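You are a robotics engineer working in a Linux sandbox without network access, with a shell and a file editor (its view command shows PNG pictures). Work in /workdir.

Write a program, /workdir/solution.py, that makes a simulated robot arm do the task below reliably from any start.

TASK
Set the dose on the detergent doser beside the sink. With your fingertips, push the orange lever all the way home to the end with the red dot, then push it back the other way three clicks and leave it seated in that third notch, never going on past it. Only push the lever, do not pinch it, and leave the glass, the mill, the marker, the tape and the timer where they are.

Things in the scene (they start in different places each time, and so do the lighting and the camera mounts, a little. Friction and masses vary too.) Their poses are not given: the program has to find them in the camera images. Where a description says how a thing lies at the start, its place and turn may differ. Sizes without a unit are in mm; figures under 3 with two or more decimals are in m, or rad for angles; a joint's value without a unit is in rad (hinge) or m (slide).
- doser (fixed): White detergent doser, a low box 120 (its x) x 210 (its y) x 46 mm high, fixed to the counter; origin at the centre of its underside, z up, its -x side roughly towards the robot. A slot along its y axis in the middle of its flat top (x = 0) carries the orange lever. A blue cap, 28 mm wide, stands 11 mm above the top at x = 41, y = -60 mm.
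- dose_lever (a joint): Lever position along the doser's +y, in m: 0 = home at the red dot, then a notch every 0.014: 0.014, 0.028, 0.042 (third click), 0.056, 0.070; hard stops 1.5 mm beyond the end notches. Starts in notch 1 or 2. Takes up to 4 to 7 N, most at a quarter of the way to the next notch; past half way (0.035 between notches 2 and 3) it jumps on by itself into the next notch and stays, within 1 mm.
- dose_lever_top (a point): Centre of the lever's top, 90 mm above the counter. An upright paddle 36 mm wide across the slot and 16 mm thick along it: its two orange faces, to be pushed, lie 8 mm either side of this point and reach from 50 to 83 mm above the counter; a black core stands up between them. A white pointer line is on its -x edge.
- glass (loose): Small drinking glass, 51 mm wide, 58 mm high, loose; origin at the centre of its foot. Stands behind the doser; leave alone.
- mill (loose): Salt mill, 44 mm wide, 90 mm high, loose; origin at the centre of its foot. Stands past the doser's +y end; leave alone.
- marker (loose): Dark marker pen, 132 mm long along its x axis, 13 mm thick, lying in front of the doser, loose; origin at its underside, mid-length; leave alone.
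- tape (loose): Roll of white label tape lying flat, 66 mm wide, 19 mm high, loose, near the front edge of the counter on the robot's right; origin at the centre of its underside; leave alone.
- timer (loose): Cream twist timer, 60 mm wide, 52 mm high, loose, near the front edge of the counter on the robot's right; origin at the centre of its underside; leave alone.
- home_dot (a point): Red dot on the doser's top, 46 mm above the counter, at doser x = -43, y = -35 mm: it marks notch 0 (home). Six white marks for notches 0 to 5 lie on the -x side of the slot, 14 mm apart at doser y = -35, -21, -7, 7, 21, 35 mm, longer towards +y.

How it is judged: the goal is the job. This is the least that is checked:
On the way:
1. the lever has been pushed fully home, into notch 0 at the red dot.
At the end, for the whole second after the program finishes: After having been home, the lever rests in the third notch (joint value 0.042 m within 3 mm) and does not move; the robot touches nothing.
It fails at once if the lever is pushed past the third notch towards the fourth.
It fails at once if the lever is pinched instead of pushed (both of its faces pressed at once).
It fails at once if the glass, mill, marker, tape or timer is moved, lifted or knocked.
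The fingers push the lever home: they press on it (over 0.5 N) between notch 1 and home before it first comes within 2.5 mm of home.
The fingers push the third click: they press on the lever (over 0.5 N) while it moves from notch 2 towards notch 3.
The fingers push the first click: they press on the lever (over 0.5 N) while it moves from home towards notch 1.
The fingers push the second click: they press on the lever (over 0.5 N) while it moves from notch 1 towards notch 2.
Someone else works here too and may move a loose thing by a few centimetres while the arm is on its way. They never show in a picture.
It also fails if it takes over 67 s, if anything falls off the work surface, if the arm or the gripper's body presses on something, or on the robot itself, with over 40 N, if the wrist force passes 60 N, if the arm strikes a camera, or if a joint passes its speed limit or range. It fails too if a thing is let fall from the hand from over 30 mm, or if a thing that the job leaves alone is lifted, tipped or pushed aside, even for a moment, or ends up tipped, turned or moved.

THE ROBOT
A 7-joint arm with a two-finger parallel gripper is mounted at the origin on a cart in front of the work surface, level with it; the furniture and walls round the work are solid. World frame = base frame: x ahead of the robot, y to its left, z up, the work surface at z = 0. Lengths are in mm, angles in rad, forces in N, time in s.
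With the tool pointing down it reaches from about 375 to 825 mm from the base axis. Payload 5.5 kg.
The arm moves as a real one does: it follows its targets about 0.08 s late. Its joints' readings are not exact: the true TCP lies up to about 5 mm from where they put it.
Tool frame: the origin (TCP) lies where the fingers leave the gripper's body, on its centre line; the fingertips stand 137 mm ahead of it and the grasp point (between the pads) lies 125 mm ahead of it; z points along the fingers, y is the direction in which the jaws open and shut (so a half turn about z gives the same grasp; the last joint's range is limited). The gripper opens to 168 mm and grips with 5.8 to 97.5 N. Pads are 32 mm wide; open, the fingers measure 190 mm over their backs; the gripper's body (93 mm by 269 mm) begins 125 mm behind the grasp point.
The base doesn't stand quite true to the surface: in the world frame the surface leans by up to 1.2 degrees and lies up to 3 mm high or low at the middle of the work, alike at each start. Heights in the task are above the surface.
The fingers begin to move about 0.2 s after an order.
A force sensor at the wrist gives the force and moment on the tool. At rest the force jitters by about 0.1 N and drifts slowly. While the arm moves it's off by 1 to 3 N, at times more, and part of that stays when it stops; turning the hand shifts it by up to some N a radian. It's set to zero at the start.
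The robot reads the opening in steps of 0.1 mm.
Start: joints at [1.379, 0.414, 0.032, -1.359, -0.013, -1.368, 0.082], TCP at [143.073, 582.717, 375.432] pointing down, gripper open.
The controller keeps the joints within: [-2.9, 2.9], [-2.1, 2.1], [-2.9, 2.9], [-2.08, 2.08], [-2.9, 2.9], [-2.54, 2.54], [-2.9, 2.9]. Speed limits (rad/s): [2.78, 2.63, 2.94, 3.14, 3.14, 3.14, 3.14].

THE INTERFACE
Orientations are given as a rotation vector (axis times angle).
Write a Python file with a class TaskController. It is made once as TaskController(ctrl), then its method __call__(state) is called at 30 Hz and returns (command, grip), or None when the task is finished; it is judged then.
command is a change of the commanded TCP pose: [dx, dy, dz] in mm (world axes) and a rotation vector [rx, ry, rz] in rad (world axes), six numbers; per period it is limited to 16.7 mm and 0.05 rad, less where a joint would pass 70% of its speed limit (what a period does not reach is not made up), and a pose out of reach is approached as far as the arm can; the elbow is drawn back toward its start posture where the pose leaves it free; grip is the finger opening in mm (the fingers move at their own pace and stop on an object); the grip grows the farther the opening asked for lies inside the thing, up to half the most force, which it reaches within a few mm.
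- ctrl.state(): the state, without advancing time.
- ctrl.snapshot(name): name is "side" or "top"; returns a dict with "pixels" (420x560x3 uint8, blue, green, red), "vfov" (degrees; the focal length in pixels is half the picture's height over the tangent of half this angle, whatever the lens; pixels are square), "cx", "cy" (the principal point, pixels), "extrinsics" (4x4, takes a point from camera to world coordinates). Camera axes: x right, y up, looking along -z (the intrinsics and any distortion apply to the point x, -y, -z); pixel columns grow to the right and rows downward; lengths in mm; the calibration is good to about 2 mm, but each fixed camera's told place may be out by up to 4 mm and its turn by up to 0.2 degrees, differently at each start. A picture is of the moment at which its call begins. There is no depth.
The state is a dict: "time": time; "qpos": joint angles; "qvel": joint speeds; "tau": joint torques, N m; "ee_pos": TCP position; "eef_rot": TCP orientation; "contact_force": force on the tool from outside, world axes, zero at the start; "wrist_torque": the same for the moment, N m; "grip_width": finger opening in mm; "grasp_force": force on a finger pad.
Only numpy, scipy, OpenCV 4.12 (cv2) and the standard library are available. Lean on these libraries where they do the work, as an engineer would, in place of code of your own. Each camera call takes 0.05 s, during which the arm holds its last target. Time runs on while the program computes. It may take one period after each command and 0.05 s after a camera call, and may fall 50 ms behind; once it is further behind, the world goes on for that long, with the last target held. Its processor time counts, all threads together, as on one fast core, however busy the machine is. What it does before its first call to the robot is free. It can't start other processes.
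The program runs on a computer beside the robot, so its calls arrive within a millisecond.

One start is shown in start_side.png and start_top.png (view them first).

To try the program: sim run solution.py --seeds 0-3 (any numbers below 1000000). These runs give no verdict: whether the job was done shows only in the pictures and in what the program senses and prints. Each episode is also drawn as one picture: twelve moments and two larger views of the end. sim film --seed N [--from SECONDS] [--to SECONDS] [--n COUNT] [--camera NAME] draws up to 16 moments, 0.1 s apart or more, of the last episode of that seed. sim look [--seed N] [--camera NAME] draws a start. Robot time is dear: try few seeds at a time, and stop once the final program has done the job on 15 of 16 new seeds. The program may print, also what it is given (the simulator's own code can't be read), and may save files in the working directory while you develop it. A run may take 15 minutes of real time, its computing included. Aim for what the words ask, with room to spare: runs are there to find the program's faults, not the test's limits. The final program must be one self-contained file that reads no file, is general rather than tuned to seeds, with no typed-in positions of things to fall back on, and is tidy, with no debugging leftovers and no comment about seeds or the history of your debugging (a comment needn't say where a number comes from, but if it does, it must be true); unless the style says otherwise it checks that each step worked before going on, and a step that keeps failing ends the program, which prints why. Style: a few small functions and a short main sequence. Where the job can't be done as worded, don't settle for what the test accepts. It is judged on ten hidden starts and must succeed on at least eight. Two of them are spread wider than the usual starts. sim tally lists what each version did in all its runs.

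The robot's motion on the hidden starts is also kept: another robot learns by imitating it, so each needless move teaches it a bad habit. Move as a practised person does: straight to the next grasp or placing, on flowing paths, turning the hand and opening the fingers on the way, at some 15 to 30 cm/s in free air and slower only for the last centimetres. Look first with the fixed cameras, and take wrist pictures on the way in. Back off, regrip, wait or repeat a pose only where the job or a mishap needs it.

View /workdir/start_side.png

View /workdir/start_top.png

```bash
cd /workdir; ls -la; sim --help; sim run --help; sim look --help
```

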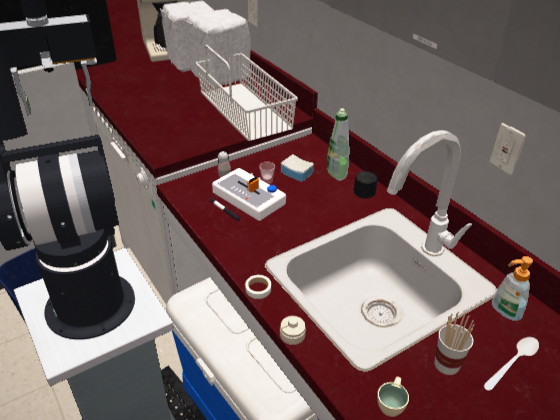

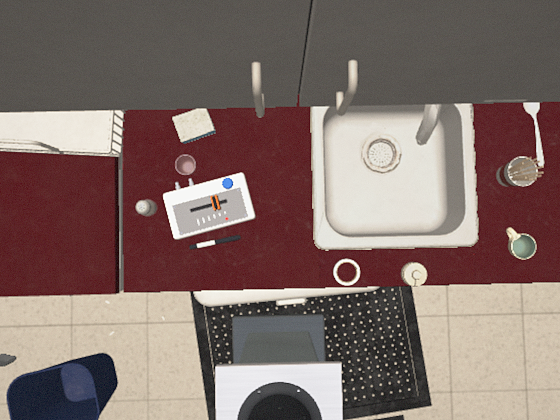

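```text
total 724
drwxr-xr-x  3 agent agent   4096 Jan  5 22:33 .
drwxr-xr-x 23 root  root    4096 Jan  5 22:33 ..
drwxr-xr-x  2 agent agent   4096 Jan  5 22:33 pics
-rw-r--r--  1 agent agent 321006 Jan  1  1970 start_side.png
-rw-r--r--  1 agent agent 404324 Jan  1  1970 start_top.png
usage: sim [-h] {run,look,film,tally} ...

positional arguments:
  {run,look,film,tally}

options:
  -h, --help            show this help message and exit
usage: sim run [-h] [--seeds SEEDS] [--film] program

positional arguments:
  program

options:
  -h, --help     show this help message and exit
  --seeds SEEDS
  --film
usage: sim look [-h] [--seed SEED] [--camera CAMERA]

options:
  -h, --help       show this help message and exit
  --seed SEED
  --camera CAMERA
```

```bash
cd /workdir; mkdir -p data; cat > probe.py <<'E'
import numpy as np, pickle, os
class TaskController:
    def __init__(s, ctrl): s.c=ctrl
    def __call__(s, st):
        d={n:s.c.snapshot(n) for n in ("side","top")}
        d['st']=st
        n=len(os.listdir('/workdir/data'))
        pickle.dump(d,open('/workdir/data/s_%d.pkl'%(int(abs(d['top']['extrinsics'][0][3])*1000)),'wb'))
        np.set_printoptions(precision=3,suppress=True)
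        print(st)
        for k in ("side","top"): print({a:b for a,b in d[k].items() if a!='pixels'})
        return None
E
sim run probe.py --seeds 0-7; ls data pics
```

```text
seed 0: ran (1.4 s)
  peaks (forces smoothed over 0.04 s; joint_speed as a share of its limit): {'wrist_N': 0.04, 'joint_speed': 0.0}
  printed:
    {'time': 0.0, 'qpos': array([ 1.379,  0.415,  0.032, -1.36 , -0.013, -1.368,  0.082]), 'qvel': array([-0.002, -0.001, -0.001, -0.   ,  0.001,  0.002,  0.   ]), 'tau': array([ -0.869, -70.045,  -3.993,  35.415,  -1.838,   0.014,   0.004]), 'ee_pos': array([142.984, 582.577, 374.907]), 'eef_rot': array([ 2.472,  1.938, -0.001]), 'contact_force': array([0., 0., 0.]), 'wrist_torque': array([-0.003, -0.002, -0.004]), 'grasp_force': 0.0, 'grip_width': 167.64000000000001}
    {'vfov': 41.943488263118574, 'cx': 275.40312970237983, 'cy': 213.07001671666384, 'extrinsics': array([[    0.822,     0.366,    -0.436,  -133.691],
           [   -0.569,     0.491,    -0.66 , -1023.677],
           [   -0.028,     0.791,     0.612,  1005.868],
           [    0.   ,     0.   ,     0.   ,     1.   ]])}
    {'vfov': 41.450568867248556, 'cx': 283.96818351701194, 'cy': 203.11573418484915, 'extrinsics': array([[   0.004,    0.999,   -0.05 ,  476.419],
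           [  -1.   ,    0.004,    0.001,    4.85 ],
           [   0.001,    0.05 ,    0.999, 1391.221],
           [   0.   ,    0.   ,    0.   ,    1.   ]])}
seed 1: ran (1.4 s)
  peaks (forces smoothed over 0.04 s; joint_speed as a share of its limit): {'wrist_N': 0.04, 'joint_speed': 0.0}
  printed:
    {'time': 0.0, 'qpos': array([ 1.38 ,  0.415,  0.032, -1.36 , -0.013, -1.368,  0.081]), 'qvel': array([-0.001, -0.   ,  0.002,  0.001,  0.001,  0.001,  0.001]), 'tau': array([ -0.868, -70.04 ,  -3.99 ,  35.421,  -1.834,   0.015,   0.004]), 'ee_pos': array([142.986, 582.582, 374.893]), 'eef_rot': array([ 2.472,  1.938, -0.001]), 'contact_force': array([0., 0., 0.]), 'wrist_torque': array([ 0.004, -0.009,  0.003]), 'grasp_force': 0.0, 'grip_width': 167.64000000000001}
    {'vfov': 41.943488263118574, 'cx': 275.40312970237983, 'cy': 213.07001671666384, 'extrinsics': array([[    0.83 ,     0.365,    -0.422,  -115.89 ],
           [   -0.558,     0.518,    -0.648, -1018.486],
           [   -0.018,     0.773,     0.634,  1028.62 ],
           [    0.   ,     0.   ,     0.   ,     1.   ]])}
    {'vfov': 41.450568867248556, 'cx': 283.96818351701194, 'cy': 203.11573418484915, 'extrinsics': array([[  -0.019,    0.999,   -0.026,  478.634],
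           [  -1.   ,   -0.019,    0.008,   -6.594],
           [   0.007,    0.026,    1.   , 1388.295],
           [   0.   ,    0.   ,    0.   ,    1.   ]])}
seed 2: ran (1.4 s)
  peaks (forces smoothed over 0.04 s; joint_speed as a share of its limit): {'wrist_N': 0.04, 'joint_speed': 0.0}
  printed:
    {'time': 0.0, 'qpos': array([ 1.38 ,  0.415,  0.032, -1.36 , -0.013, -1.368,  0.082]), 'qvel': array([ 0.001,  0.001,  0.001, -0.001,  0.001,  0.   ,  0.   ]), 'tau': array([ -0.869, -70.044,  -3.998,  35.415,  -1.837,   0.014,  -0.001]), 'ee_pos': array([142.975, 582.596, 374.899]), 'eef_rot': array([ 2.472,  1.938, -0.001]), 'contact_force': array([0., 0., 0.]), 'wrist_torque': array([ 0.001,  0.005, -0.003]), 'grasp_force': 0.0, 'grip_width': 167.64000000000001}
    {'vfov': 41.943488263118574, 'cx': 275.40312970237983, 'cy': 213.07001671666384, 'extrinsics': array([[    0.832,     0.354,    -0.428,  -111.428],
           [   -0.554,     0.493,    -0.67 , -1024.769],
           [   -0.026,     0.795,     0.606,  1023.297],
           [    0.   ,     0.   ,     0.   ,     1.   ]])}
    {'vfov': 41.450568867248556, 'cx': 283.96818351701194, 'cy': 203.11573418484915, 'extrinsics': array([[  -0.029,    0.998,   -0.047,  463.473],
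           [  -1.   ,   -0.029,   -0.003,  -13.171],
           [  -0.004,    0.047,    0.999, 1415.111],
           [   0.   ,    0.   ,    0.   ,    1.   ]])}
seed 3: ran (1.4 s)
  peaks (forces smoothed over 0.04 s; joint_speed as a share of its limit): {'wrist_N': 0.04, 'joint_speed': 0.0}
  printed:
    {'time': 0.0, 'qpos': array([ 1.38 ,  0.415,  0.032, -1.36 , -0.013, -1.368,  0.082]), 'qvel': array([ 0.   ,  0.001, -0.   , -0.001, -0.   , -0.001, -0.   ]), 'tau': array([ -0.864, -70.042,  -3.995,  35.41 ,  -1.837,   0.017,   0.005]), 'ee_pos': array([142.979, 582.584, 374.898]), 'eef_rot': array([ 2.472,  1.938, -0.001]), 'contact_force': array([0., 0., 0.]), 'wrist_torque': array([-0.003, -0.004, -0.006]), 'grasp_force': 0.0, 'grip_width': 167.64000000000001}
    {'vfov': 41.943488263118574, 'cx': 275.40312970237983, 'cy': 213.07001671666384, 'extrinsics': array([[    0.841,     0.323,    -0.433,  -133.864],
           [   -0.54 ,     0.523,    -0.659, -1028.117],
           [    0.014,     0.788,     0.615,  1019.912],
           [    0.   ,     0.   ,     0.   ,     1.   ]])}
    {'vfov': 41.450568867248556, 'cx': 283.96818351701194, 'cy': 203.11573418484915, 'extrinsics': array([[  -0.013,    0.999,   -0.034,  478.899],
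           [  -1.   ,   -0.013,   -0.004,  -13.72 ],
           [  -0.004,    0.034,    0.999, 1410.264],
           [   0.   ,    0.   ,    0.   ,    1.   ]])}
seed 4: ran (1.4 s)
  peaks (forces smoothed over 0.04 s; joint_speed as a share of its limit): {'wrist_N': 0.04, 'joint_speed': 0.0}
  printed:
    {'time': 0.0, 'qpos': array([ 1.38 ,  0.415,  0.032, -1.36 , -0.013, -1.368,  0.081]), 'qvel': array([-0.   , -0.001, -0.001,  0.   ,  0.001, -0.   , -0.   ]), 'tau': array([ -0.867, -70.048,  -3.997,  35.416,  -1.839,   0.02 ,  -0.002]), 'ee_pos': array([142.981, 582.59 , 374.902]), 'eef_rot': array([ 2.472,  1.938, -0.001]), 'contact_force': array([0., 0., 0.]), 'wrist_torque': array([ 0.011, -0.008,  0.012]), 'grasp_force': 0.0, 'grip_width': 167.64000000000001}
    {'vfov': 41.943488263118574, 'cx': 275.40312970237983, 'cy': 213.07001671666384, 'extrinsics': array([[    0.832,     0.338,    -0.44 ,  -125.819],
           [   -0.555,     0.518,    -0.65 , -1016.516],
           [    0.008,     0.785,     0.619,  1029.805],
           [    0.   ,     0.   ,     0.   ,     1.   ]])}
    {'vfov': 41.450568867248556, 'cx': 283.96818351701194, 'cy': 203.11573418484915, 'extrinsics': array([[  -0.031,    0.998,   -0.054,  480.077],
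           [  -1.   ,   -0.031,    0.007,   -7.105],
           [   0.006,    0.054,    0.999, 1385.678],
           [   0.   ,    0.   ,    0.   ,    1.   ]])}
seed 5: ran (1.4 s)
  peaks (forces smoothed over 0.04 s; joint_speed as a share of its limit): {'wrist_N': 0.04, 'joint_speed': 0.0}
  printed:
    {'time': 0.0, 'qpos': array([ 1.38 ,  0.415,  0.032, -1.36 , -0.013, -1.368,  0.081]), 'qvel': array([-0.001, -0.001,  0.   , -0.   ,  0.001, -0.002, -0.001]), 'tau': array([ -0.865, -70.05 ,  -3.993,  35.408,  -1.84 ,   0.013,   0.006]), 'ee_pos': array([142.977, 582.569, 374.897]), 'eef_rot': array([ 2.472,  1.938, -0.001]), 'contact_force': array([0., 0., 0.]), 'wrist_torque': array([-0.001,  0.002,  0.004]), 'grasp_force': 0.0, 'grip_width': 167.64000000000001}
    {'vfov': 41.943488263118574, 'cx': 275.40312970237983, 'cy': 213.07001671666384, 'extrinsics': array([[    0.843,     0.348,    -0.411,  -103.025],
           [   -0.538,     0.505,    -0.675, -1027.65 ],
           [   -0.028,     0.79 ,     0.612,  1012.227],
           [    0.   ,     0.   ,     0.   ,     1.   ]])}
    {'vfov': 41.450568867248556, 'cx': 283.96818351701194, 'cy': 203.11573418484915, 'extrinsics': array([[  -0.019,    0.998,   -0.06 ,  453.208],
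           [  -1.   ,   -0.019,    0.003,   -7.188],
           [   0.002,    0.06 ,    0.998, 1416.814],
           [   0.   ,    0.   ,    0.   ,    1.   ]])}
seed 6: ran (1.4 s)
  peaks (forces smoothed over 0.04 s; joint_speed as a share of its limit): {'wrist_N': 0.04, 'joint_speed': 0.0}
  printed:
    {'time': 0.0, 'qpos': array([ 1.379,  0.415,  0.032, -1.36 , -0.013, -1.368,  0.081]), 'qvel': array([ 0.   , -0.001, -0.001,  0.   ,  0.   , -0.   ,  0.   ]), 'tau': array([ -0.863, -70.04 ,  -3.993,  35.416,  -1.842,   0.016,   0.001]), 'ee_pos': array([143.003, 582.583, 374.908]), 'eef_rot': array([ 2.472,  1.938, -0.001]), 'contact_force': array([0., 0., 0.]), 'wrist_torque': array([0.005, 0.002, 0.002]), 'grasp_force': 0.0, 'grip_width': 167.64000000000001}
    {'vfov': 41.943488263118574, 'cx': 275.40312970237983, 'cy': 213.07001671666384, 'extrinsics': array([[    0.839,     0.338,    -0.427,  -129.95 ],
           [   -0.544,     0.512,    -0.664, -1031.39 ],
           [   -0.006,     0.79 ,     0.614,  1029.645],
           [    0.   ,     0.   ,     0.   ,     1.   ]])}
    {'vfov': 41.450568867248556, 'cx': 283.96818351701194, 'cy': 203.11573418484915, 'extrinsics': array([[   0.024,    0.999,   -0.045,  461.931],
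           [  -1.   ,    0.024,   -0.006,  -25.614],
           [  -0.005,    0.045,    0.999, 1412.487],
           [   0.   ,    0.   ,    0.   ,    1.   ]])}
seed 7: ran (1.4 s)
  peaks (forces smoothed over 0.04 s; joint_speed as a share of its limit): {'wrist_N': 0.04, 'joint_speed': 0.0}
  printed:
    {'time': 0.0, 'qpos': array([ 1.379,  0.415,  0.032, -1.36 , -0.013, -1.368,  0.081]), 'qvel': array([ 0.   ,  0.   ,  0.001, -0.001,  0.001,  0.001, -0.001]), 'tau': array([ -0.859, -70.048,  -4.001,  35.42 ,  -1.839,   0.008,   0.005]), 'ee_pos': array([142.99 , 582.565, 374.885]), 'eef_rot': array([ 2.472,  1.938, -0.001]), 'contact_force': array([0., 0., 0.]), 'wrist_torque': array([-0.006,  0.004,  0.01 ]), 'grasp_force': 0.0, 'grip_width': 167.64000000000001}
    {'vfov': 41.943488263118574, 'cx': 275.40312970237983, 'cy': 213.07001671666384, 'extrinsics': array([[    0.844,     0.317,    -0.432,  -131.907],
           [   -0.536,     0.509,    -0.673, -1044.074],
           [    0.006,     0.8  ,     0.6  ,   998.169],
           [    0.   ,     0.   ,     0.   ,     1.   ]])}
    {'vfov': 41.450568867248556, 'cx': 283.96818351701194, 'cy': 203.11573418484915, 'extrinsics': array([[  -0.015,    0.999,   -0.028,  479.801],
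           [  -0.999,   -0.014,    0.029,    4.693],
           [   0.028,    0.029,    0.999, 1383.365],
           [   0.   ,    0.   ,    0.   ,    1.   ]])}
8 run
data:
s_453208.pkl
s_461930.pkl
s_463473.pkl
s_476419.pkl
s_478634.pkl
s_478899.pkl
s_479800.pkl
s_480077.pkl

pics:
```

```bash
cd /workdir; cat > v.py <<'E'
import pickle,glob,cv2,numpy as np
T=[];S=[]
for f in sorted(glob.glob('data/s_*.pkl')):
    d=pickle.load(open(f,'rb'))
    T.append(cv2.resize(d['top']['pixels'][110:290,110:310],None,fx=2.5,fy=2.5,interpolation=cv2.INTER_CUBIC))
    S.append(cv2.resize(d['side']['pixels'][135:245,190:315],None,fx=4,fy=4,interpolation=cv2.INTER_CUBIC))
cv2.imwrite('t.png',np.vstack([np.hstack(T[:4]),np.hstack(T[4:8])]))
cv2.imwrite('s.png',np.vstack([np.hstack(S[:4]),np.hstack(S[4:8])]))
d=pickle.load(open('data/s_476419.pkl','rb'))
cv2.imwrite('z.png',np.hstack([cv2.resize(d['top']['pixels'][160:250,155:265],None,fx=8,fy=8,interpolation=cv2.INTER_NEAREST),cv2.resize(d['side']['pixels'][145:235,200:300],None,fx=8,fy=8,interpolation=cv2.INTER_NEAREST)]))
E
python3 v.py
```

View /workdir/t.png

View /workdir/s.png

View /workdir/z.png

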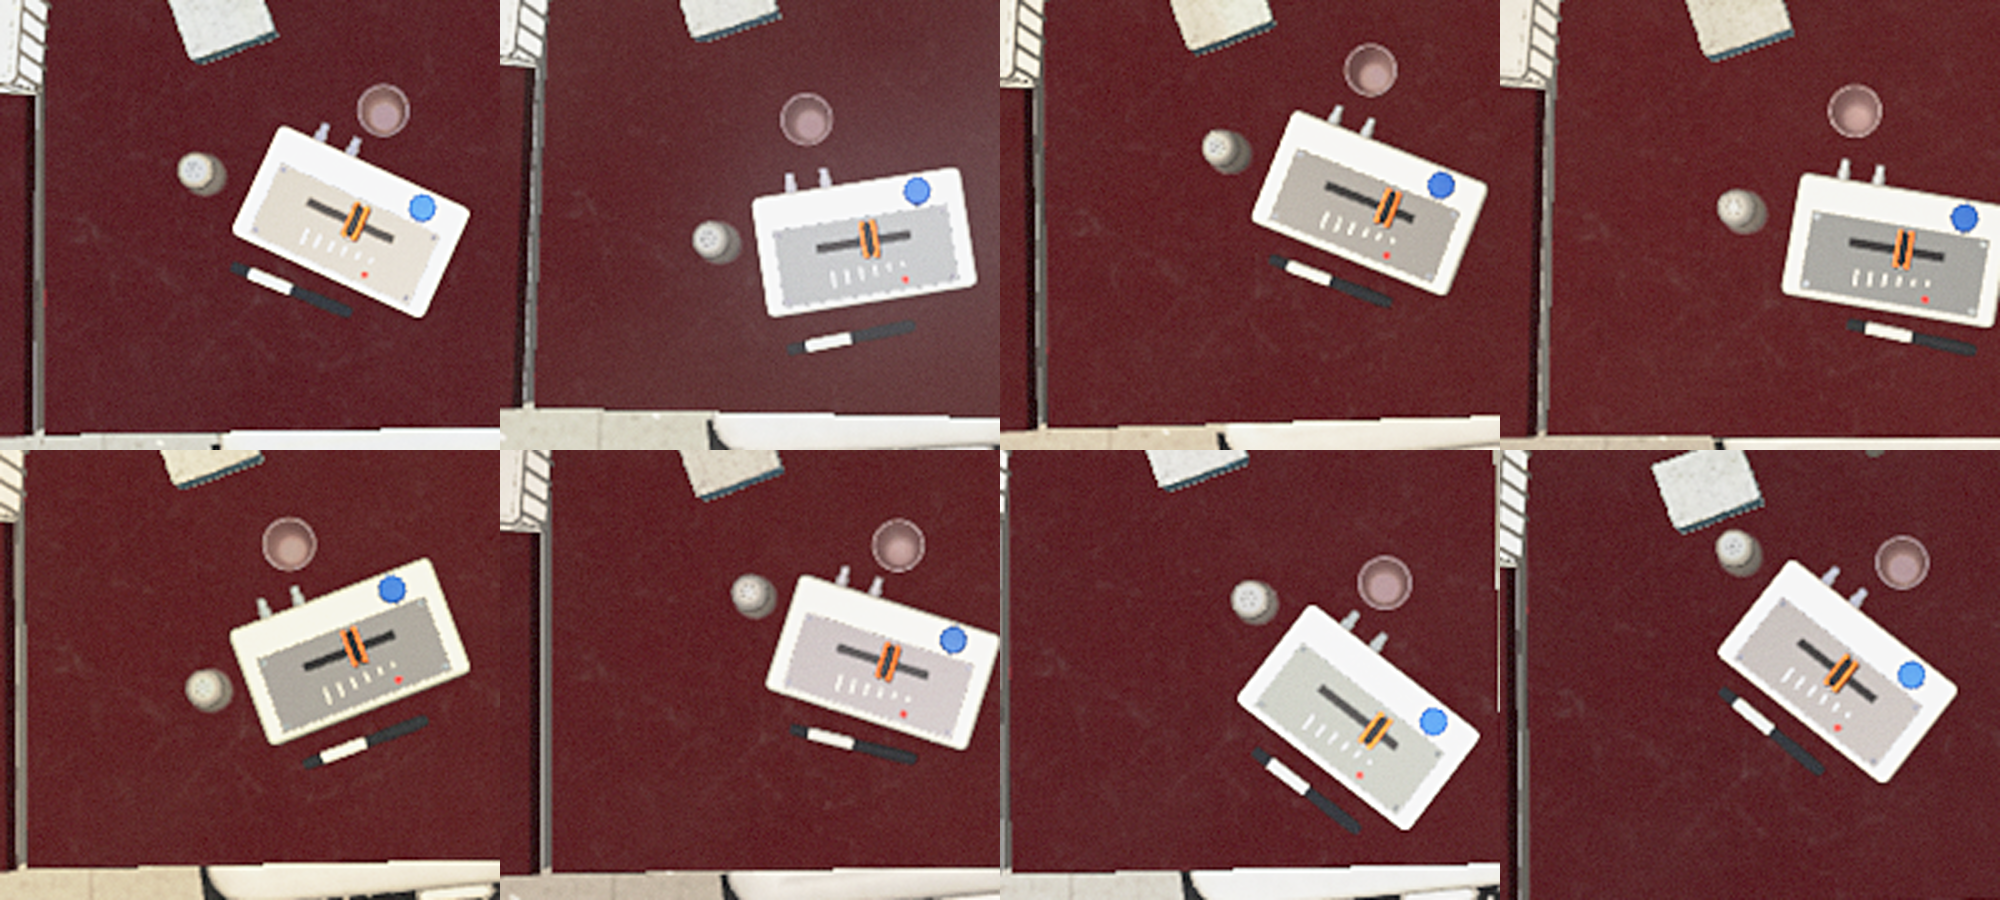

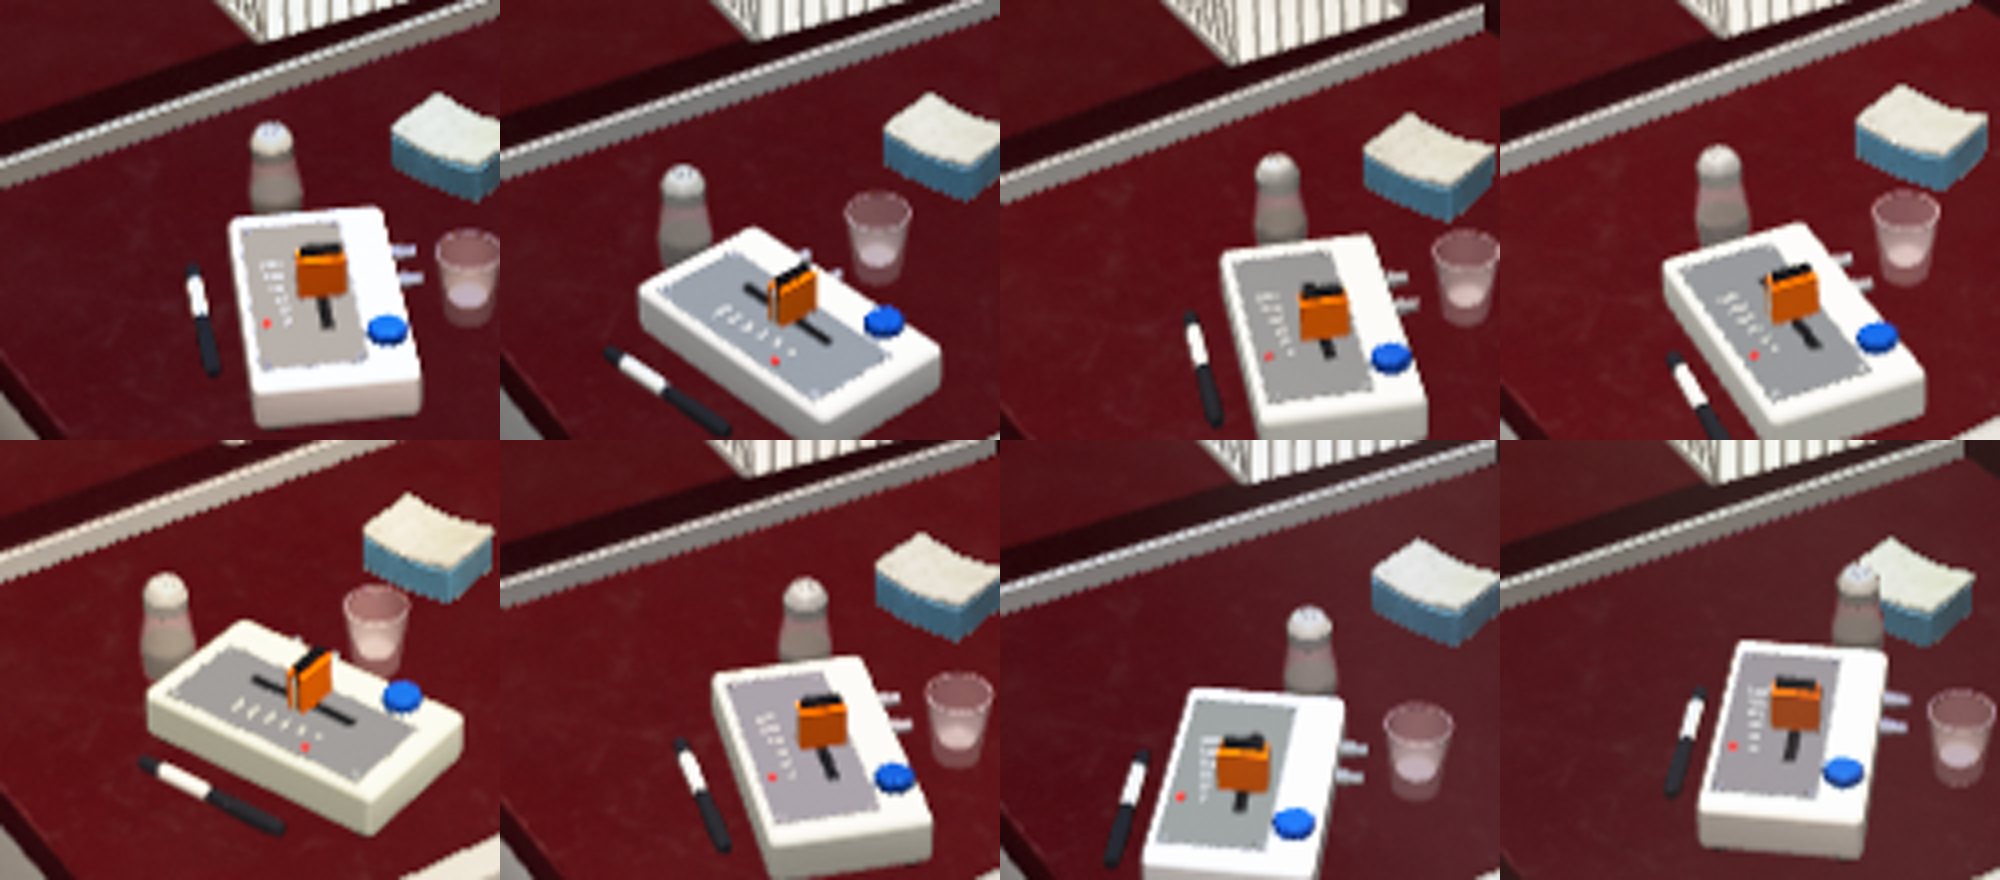

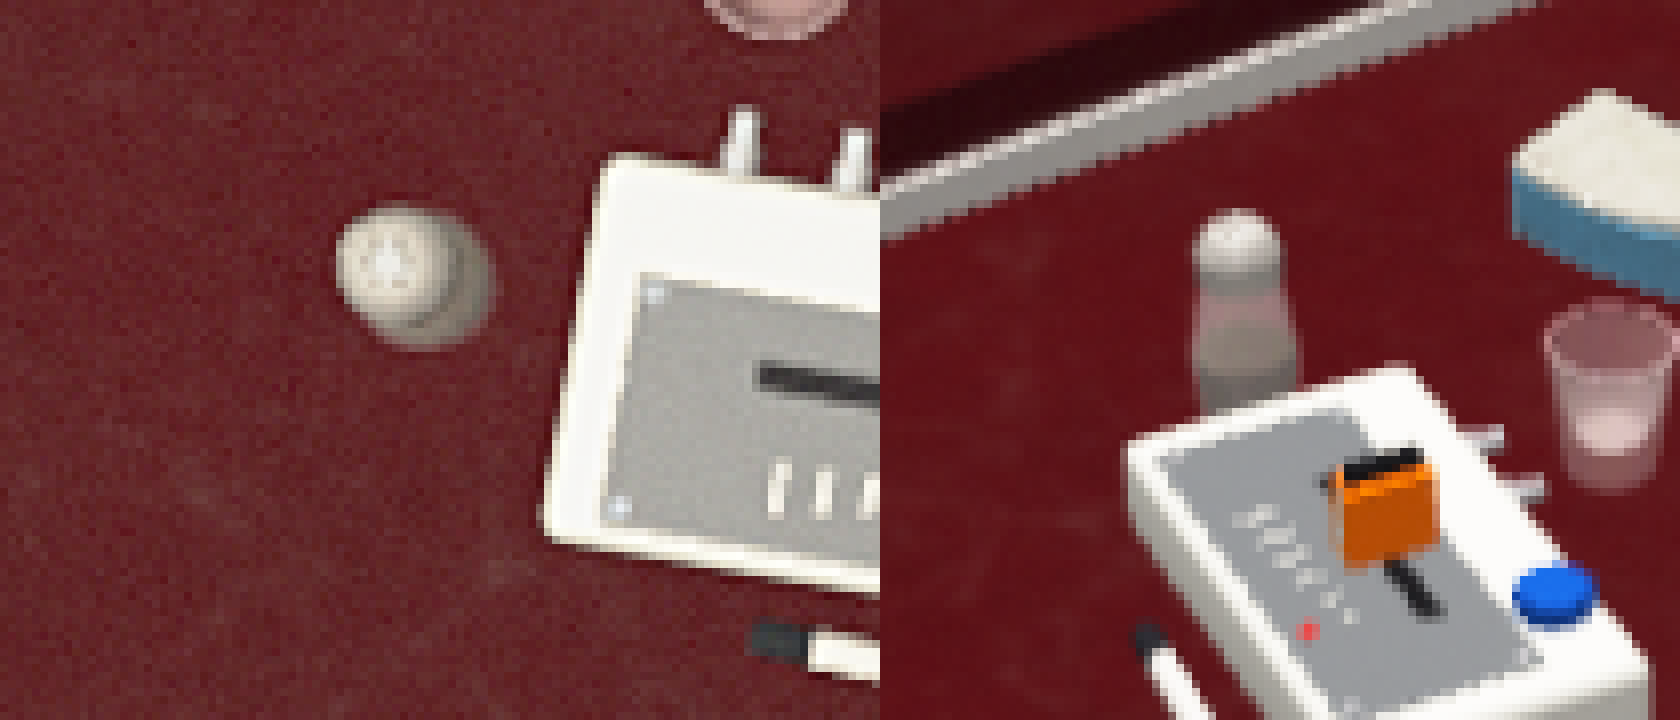

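```bash
cd /workdir; cat > vis.py <<'E'
import itertools
import cv2
import numpy as np

PITCH = 14.0
HOME_Y = -35.0
CAP = np.array([41.0, -60.0, 54.0])
DOT = np.array([-43.0, -35.0, 46.0])
FACE_MID_Z = 66.5

def on_plane(shot, pixel, z):
    f = shot["pixels"].shape[0] / 2 / np.tan(np.radians(shot["vfov"]) / 2)
    pose = np.asarray(shot["extrinsics"])
    ray = pose[:3, :3] @ [(pixel[0] - shot["cx"]) / f, (shot["cy"] - pixel[1]) / f, -1]
    return (pose[:3, 3] + ray * (z - pose[2, 3]) / ray[2])[:2]

ZOOM=3
def blobs(shot, hue, spread, sat, val, area, z, join=1):
    hsv = cv2.cvtColor(shot["pixels"], cv2.COLOR_BGR2HSV).astype(int)
    mask = ((abs((hsv[..., 0] - hue + 90) % 180 - 90) <= spread) & (hsv[..., 1] >= sat) & (hsv[..., 2] >= val)).astype(np.uint8)
    mask = cv2.morphologyEx(mask, cv2.MORPH_CLOSE, np.ones((join, join), np.uint8))
    _, _, stats, centres = cv2.connectedComponentsWithStats(mask)
    return [(on_plane(shot, c, z),s[4]) for s, c in zip(stats[1:], centres[1:]) if area[0] <= s[4] <= area[1]]

def find(shot):
    caps = blobs(shot, 108, 12, 100, 110, (30, 250), CAP[2])
    dots = blobs(shot, 0, 7, 70, 165, (1, 25), DOT[2])
    levers = blobs(shot, 16, 9, 120, 120, (30, 400), FACE_MID_Z, 5)
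    out=[]
    for (cap,a), (dot,b), (lever,c) in itertools.product(caps, dots, levers):
        s, m = cap - dot, (CAP - DOT)[:2]
        yaw = np.arctan2(s[1], s[0]) - np.arctan2(m[1], m[0])
        R = np.array([[np.cos(yaw), -np.sin(yaw)], [np.sin(yaw), np.cos(yaw)]])
        o = (cap + dot - R @ (CAP + DOT)[:2]) / 2
        l = R.T @ (lever - o)
        e=np.linalg.norm(s)-np.linalg.norm(m)
        out.append((np.hypot(e,l[0])+max(0,abs(l[1])-40),*o,np.degrees(yaw),e,l[0],l[1]+35,a,b,c))
    out.sort()
    return np.array(out[0]),len(caps),len(dots),len(levers), out[1][0] if len(out)>1 else None
if __name__=="__main__":
    import glob,pickle
    np.set_printoptions(precision=1,suppress=True,linewidth=200)
    for f in sorted(glob.glob('data/s_*.pkl')):
        d=pickle.load(open(f,'rb'))
        for n in("top","side"): print(f,n[0],*find(d[n]))
E
python3 vis.py
```

```text
data/s_453208.pkl t [  0.4 550.1  73.  -25.9   0.3   0.2  28.   88.    6.   99. ] 2 5 1 26.14264130590618
data/s_453208.pkl s [  2.7 549.2  69.3 -29.6   1.6  -2.1  26.3  59.    7.  133. ] 2 2 3 33.775071432765856
data/s_461930.pkl t [  0.5 513.5  53.4  10.4  -0.5   0.2  28.1  86.    6.   98. ] 1 3 1 41.752665994252176
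data/s_461930.pkl s [  4.9 521.9  56.2   7.1  -2.9  -4.   27.   58.    4.  127. ] 3 1 2 188.07334702094326
data/s_463473.pkl t [  1.  561.3  55.7 -23.1   0.3   1.   14.7  87.   10.   99. ] 1 6 1 126.72051266281117
data/s_463473.pkl s [  2.5 560.9  57.3 -26.7   2.   -1.5  13.4  60.    4.  133. ] 3 4 2 105.06818084095134
data/s_476419.pkl t [  0.7 528.2  41.8  -9.   -0.1   0.7  27.8  89.   12.  105. ] 1 5 1 25.758234144669604
data/s_476419.pkl s [  2.7 522.9  35.6 -13.7  -0.9  -2.6  27.2  63.    7.  138. ] 2 9 3 33.94242902852221
data/s_478634.pkl t [  1.3 546.7  66.9  19.3  -0.9   0.9  28.3  88.   13.  105. ] 1 11 1 88.49284888033198
data/s_478634.pkl s [  5.  550.6  53.8  15.8  -4.4  -2.4  27.7  62.    6.  123. ] 3 25 3 80.98121233162908
data/s_478899.pkl t [  1.1 547.2  44.3 -18.1  -0.3   1.1  28.7  85.    8.   99. ] 1 4 1 24.997003405679223
data/s_478899.pkl s [  1.  547.5  36.7 -21.5  -0.3  -1.   26.8  54.    5.  124. ] 2 9 2 28.621620989248164
data/s_479800.pkl t [  1.2 486.4  42.  -38.1   1.1   0.5  13.9  95.    8.   89. ] 1 1 1 None
data/s_479800.pkl s [  3.4 485.6  39.8 -42.7   3.1  -1.5  12.9  70.    4.  140. ] 3 2 2 31.458955645694317
data/s_480077.pkl t [  0.7 567.9  78.9 -39.7   0.3   0.6  28.3  90.   10.  101. ] 1 2 1 96.65998514208562
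data/s_480077.pkl s [  3.1 567.5  64.3 -43.5   2.1  -2.3  27.   61.    7.  126. ] 3 1 2 553.8570681367587
```

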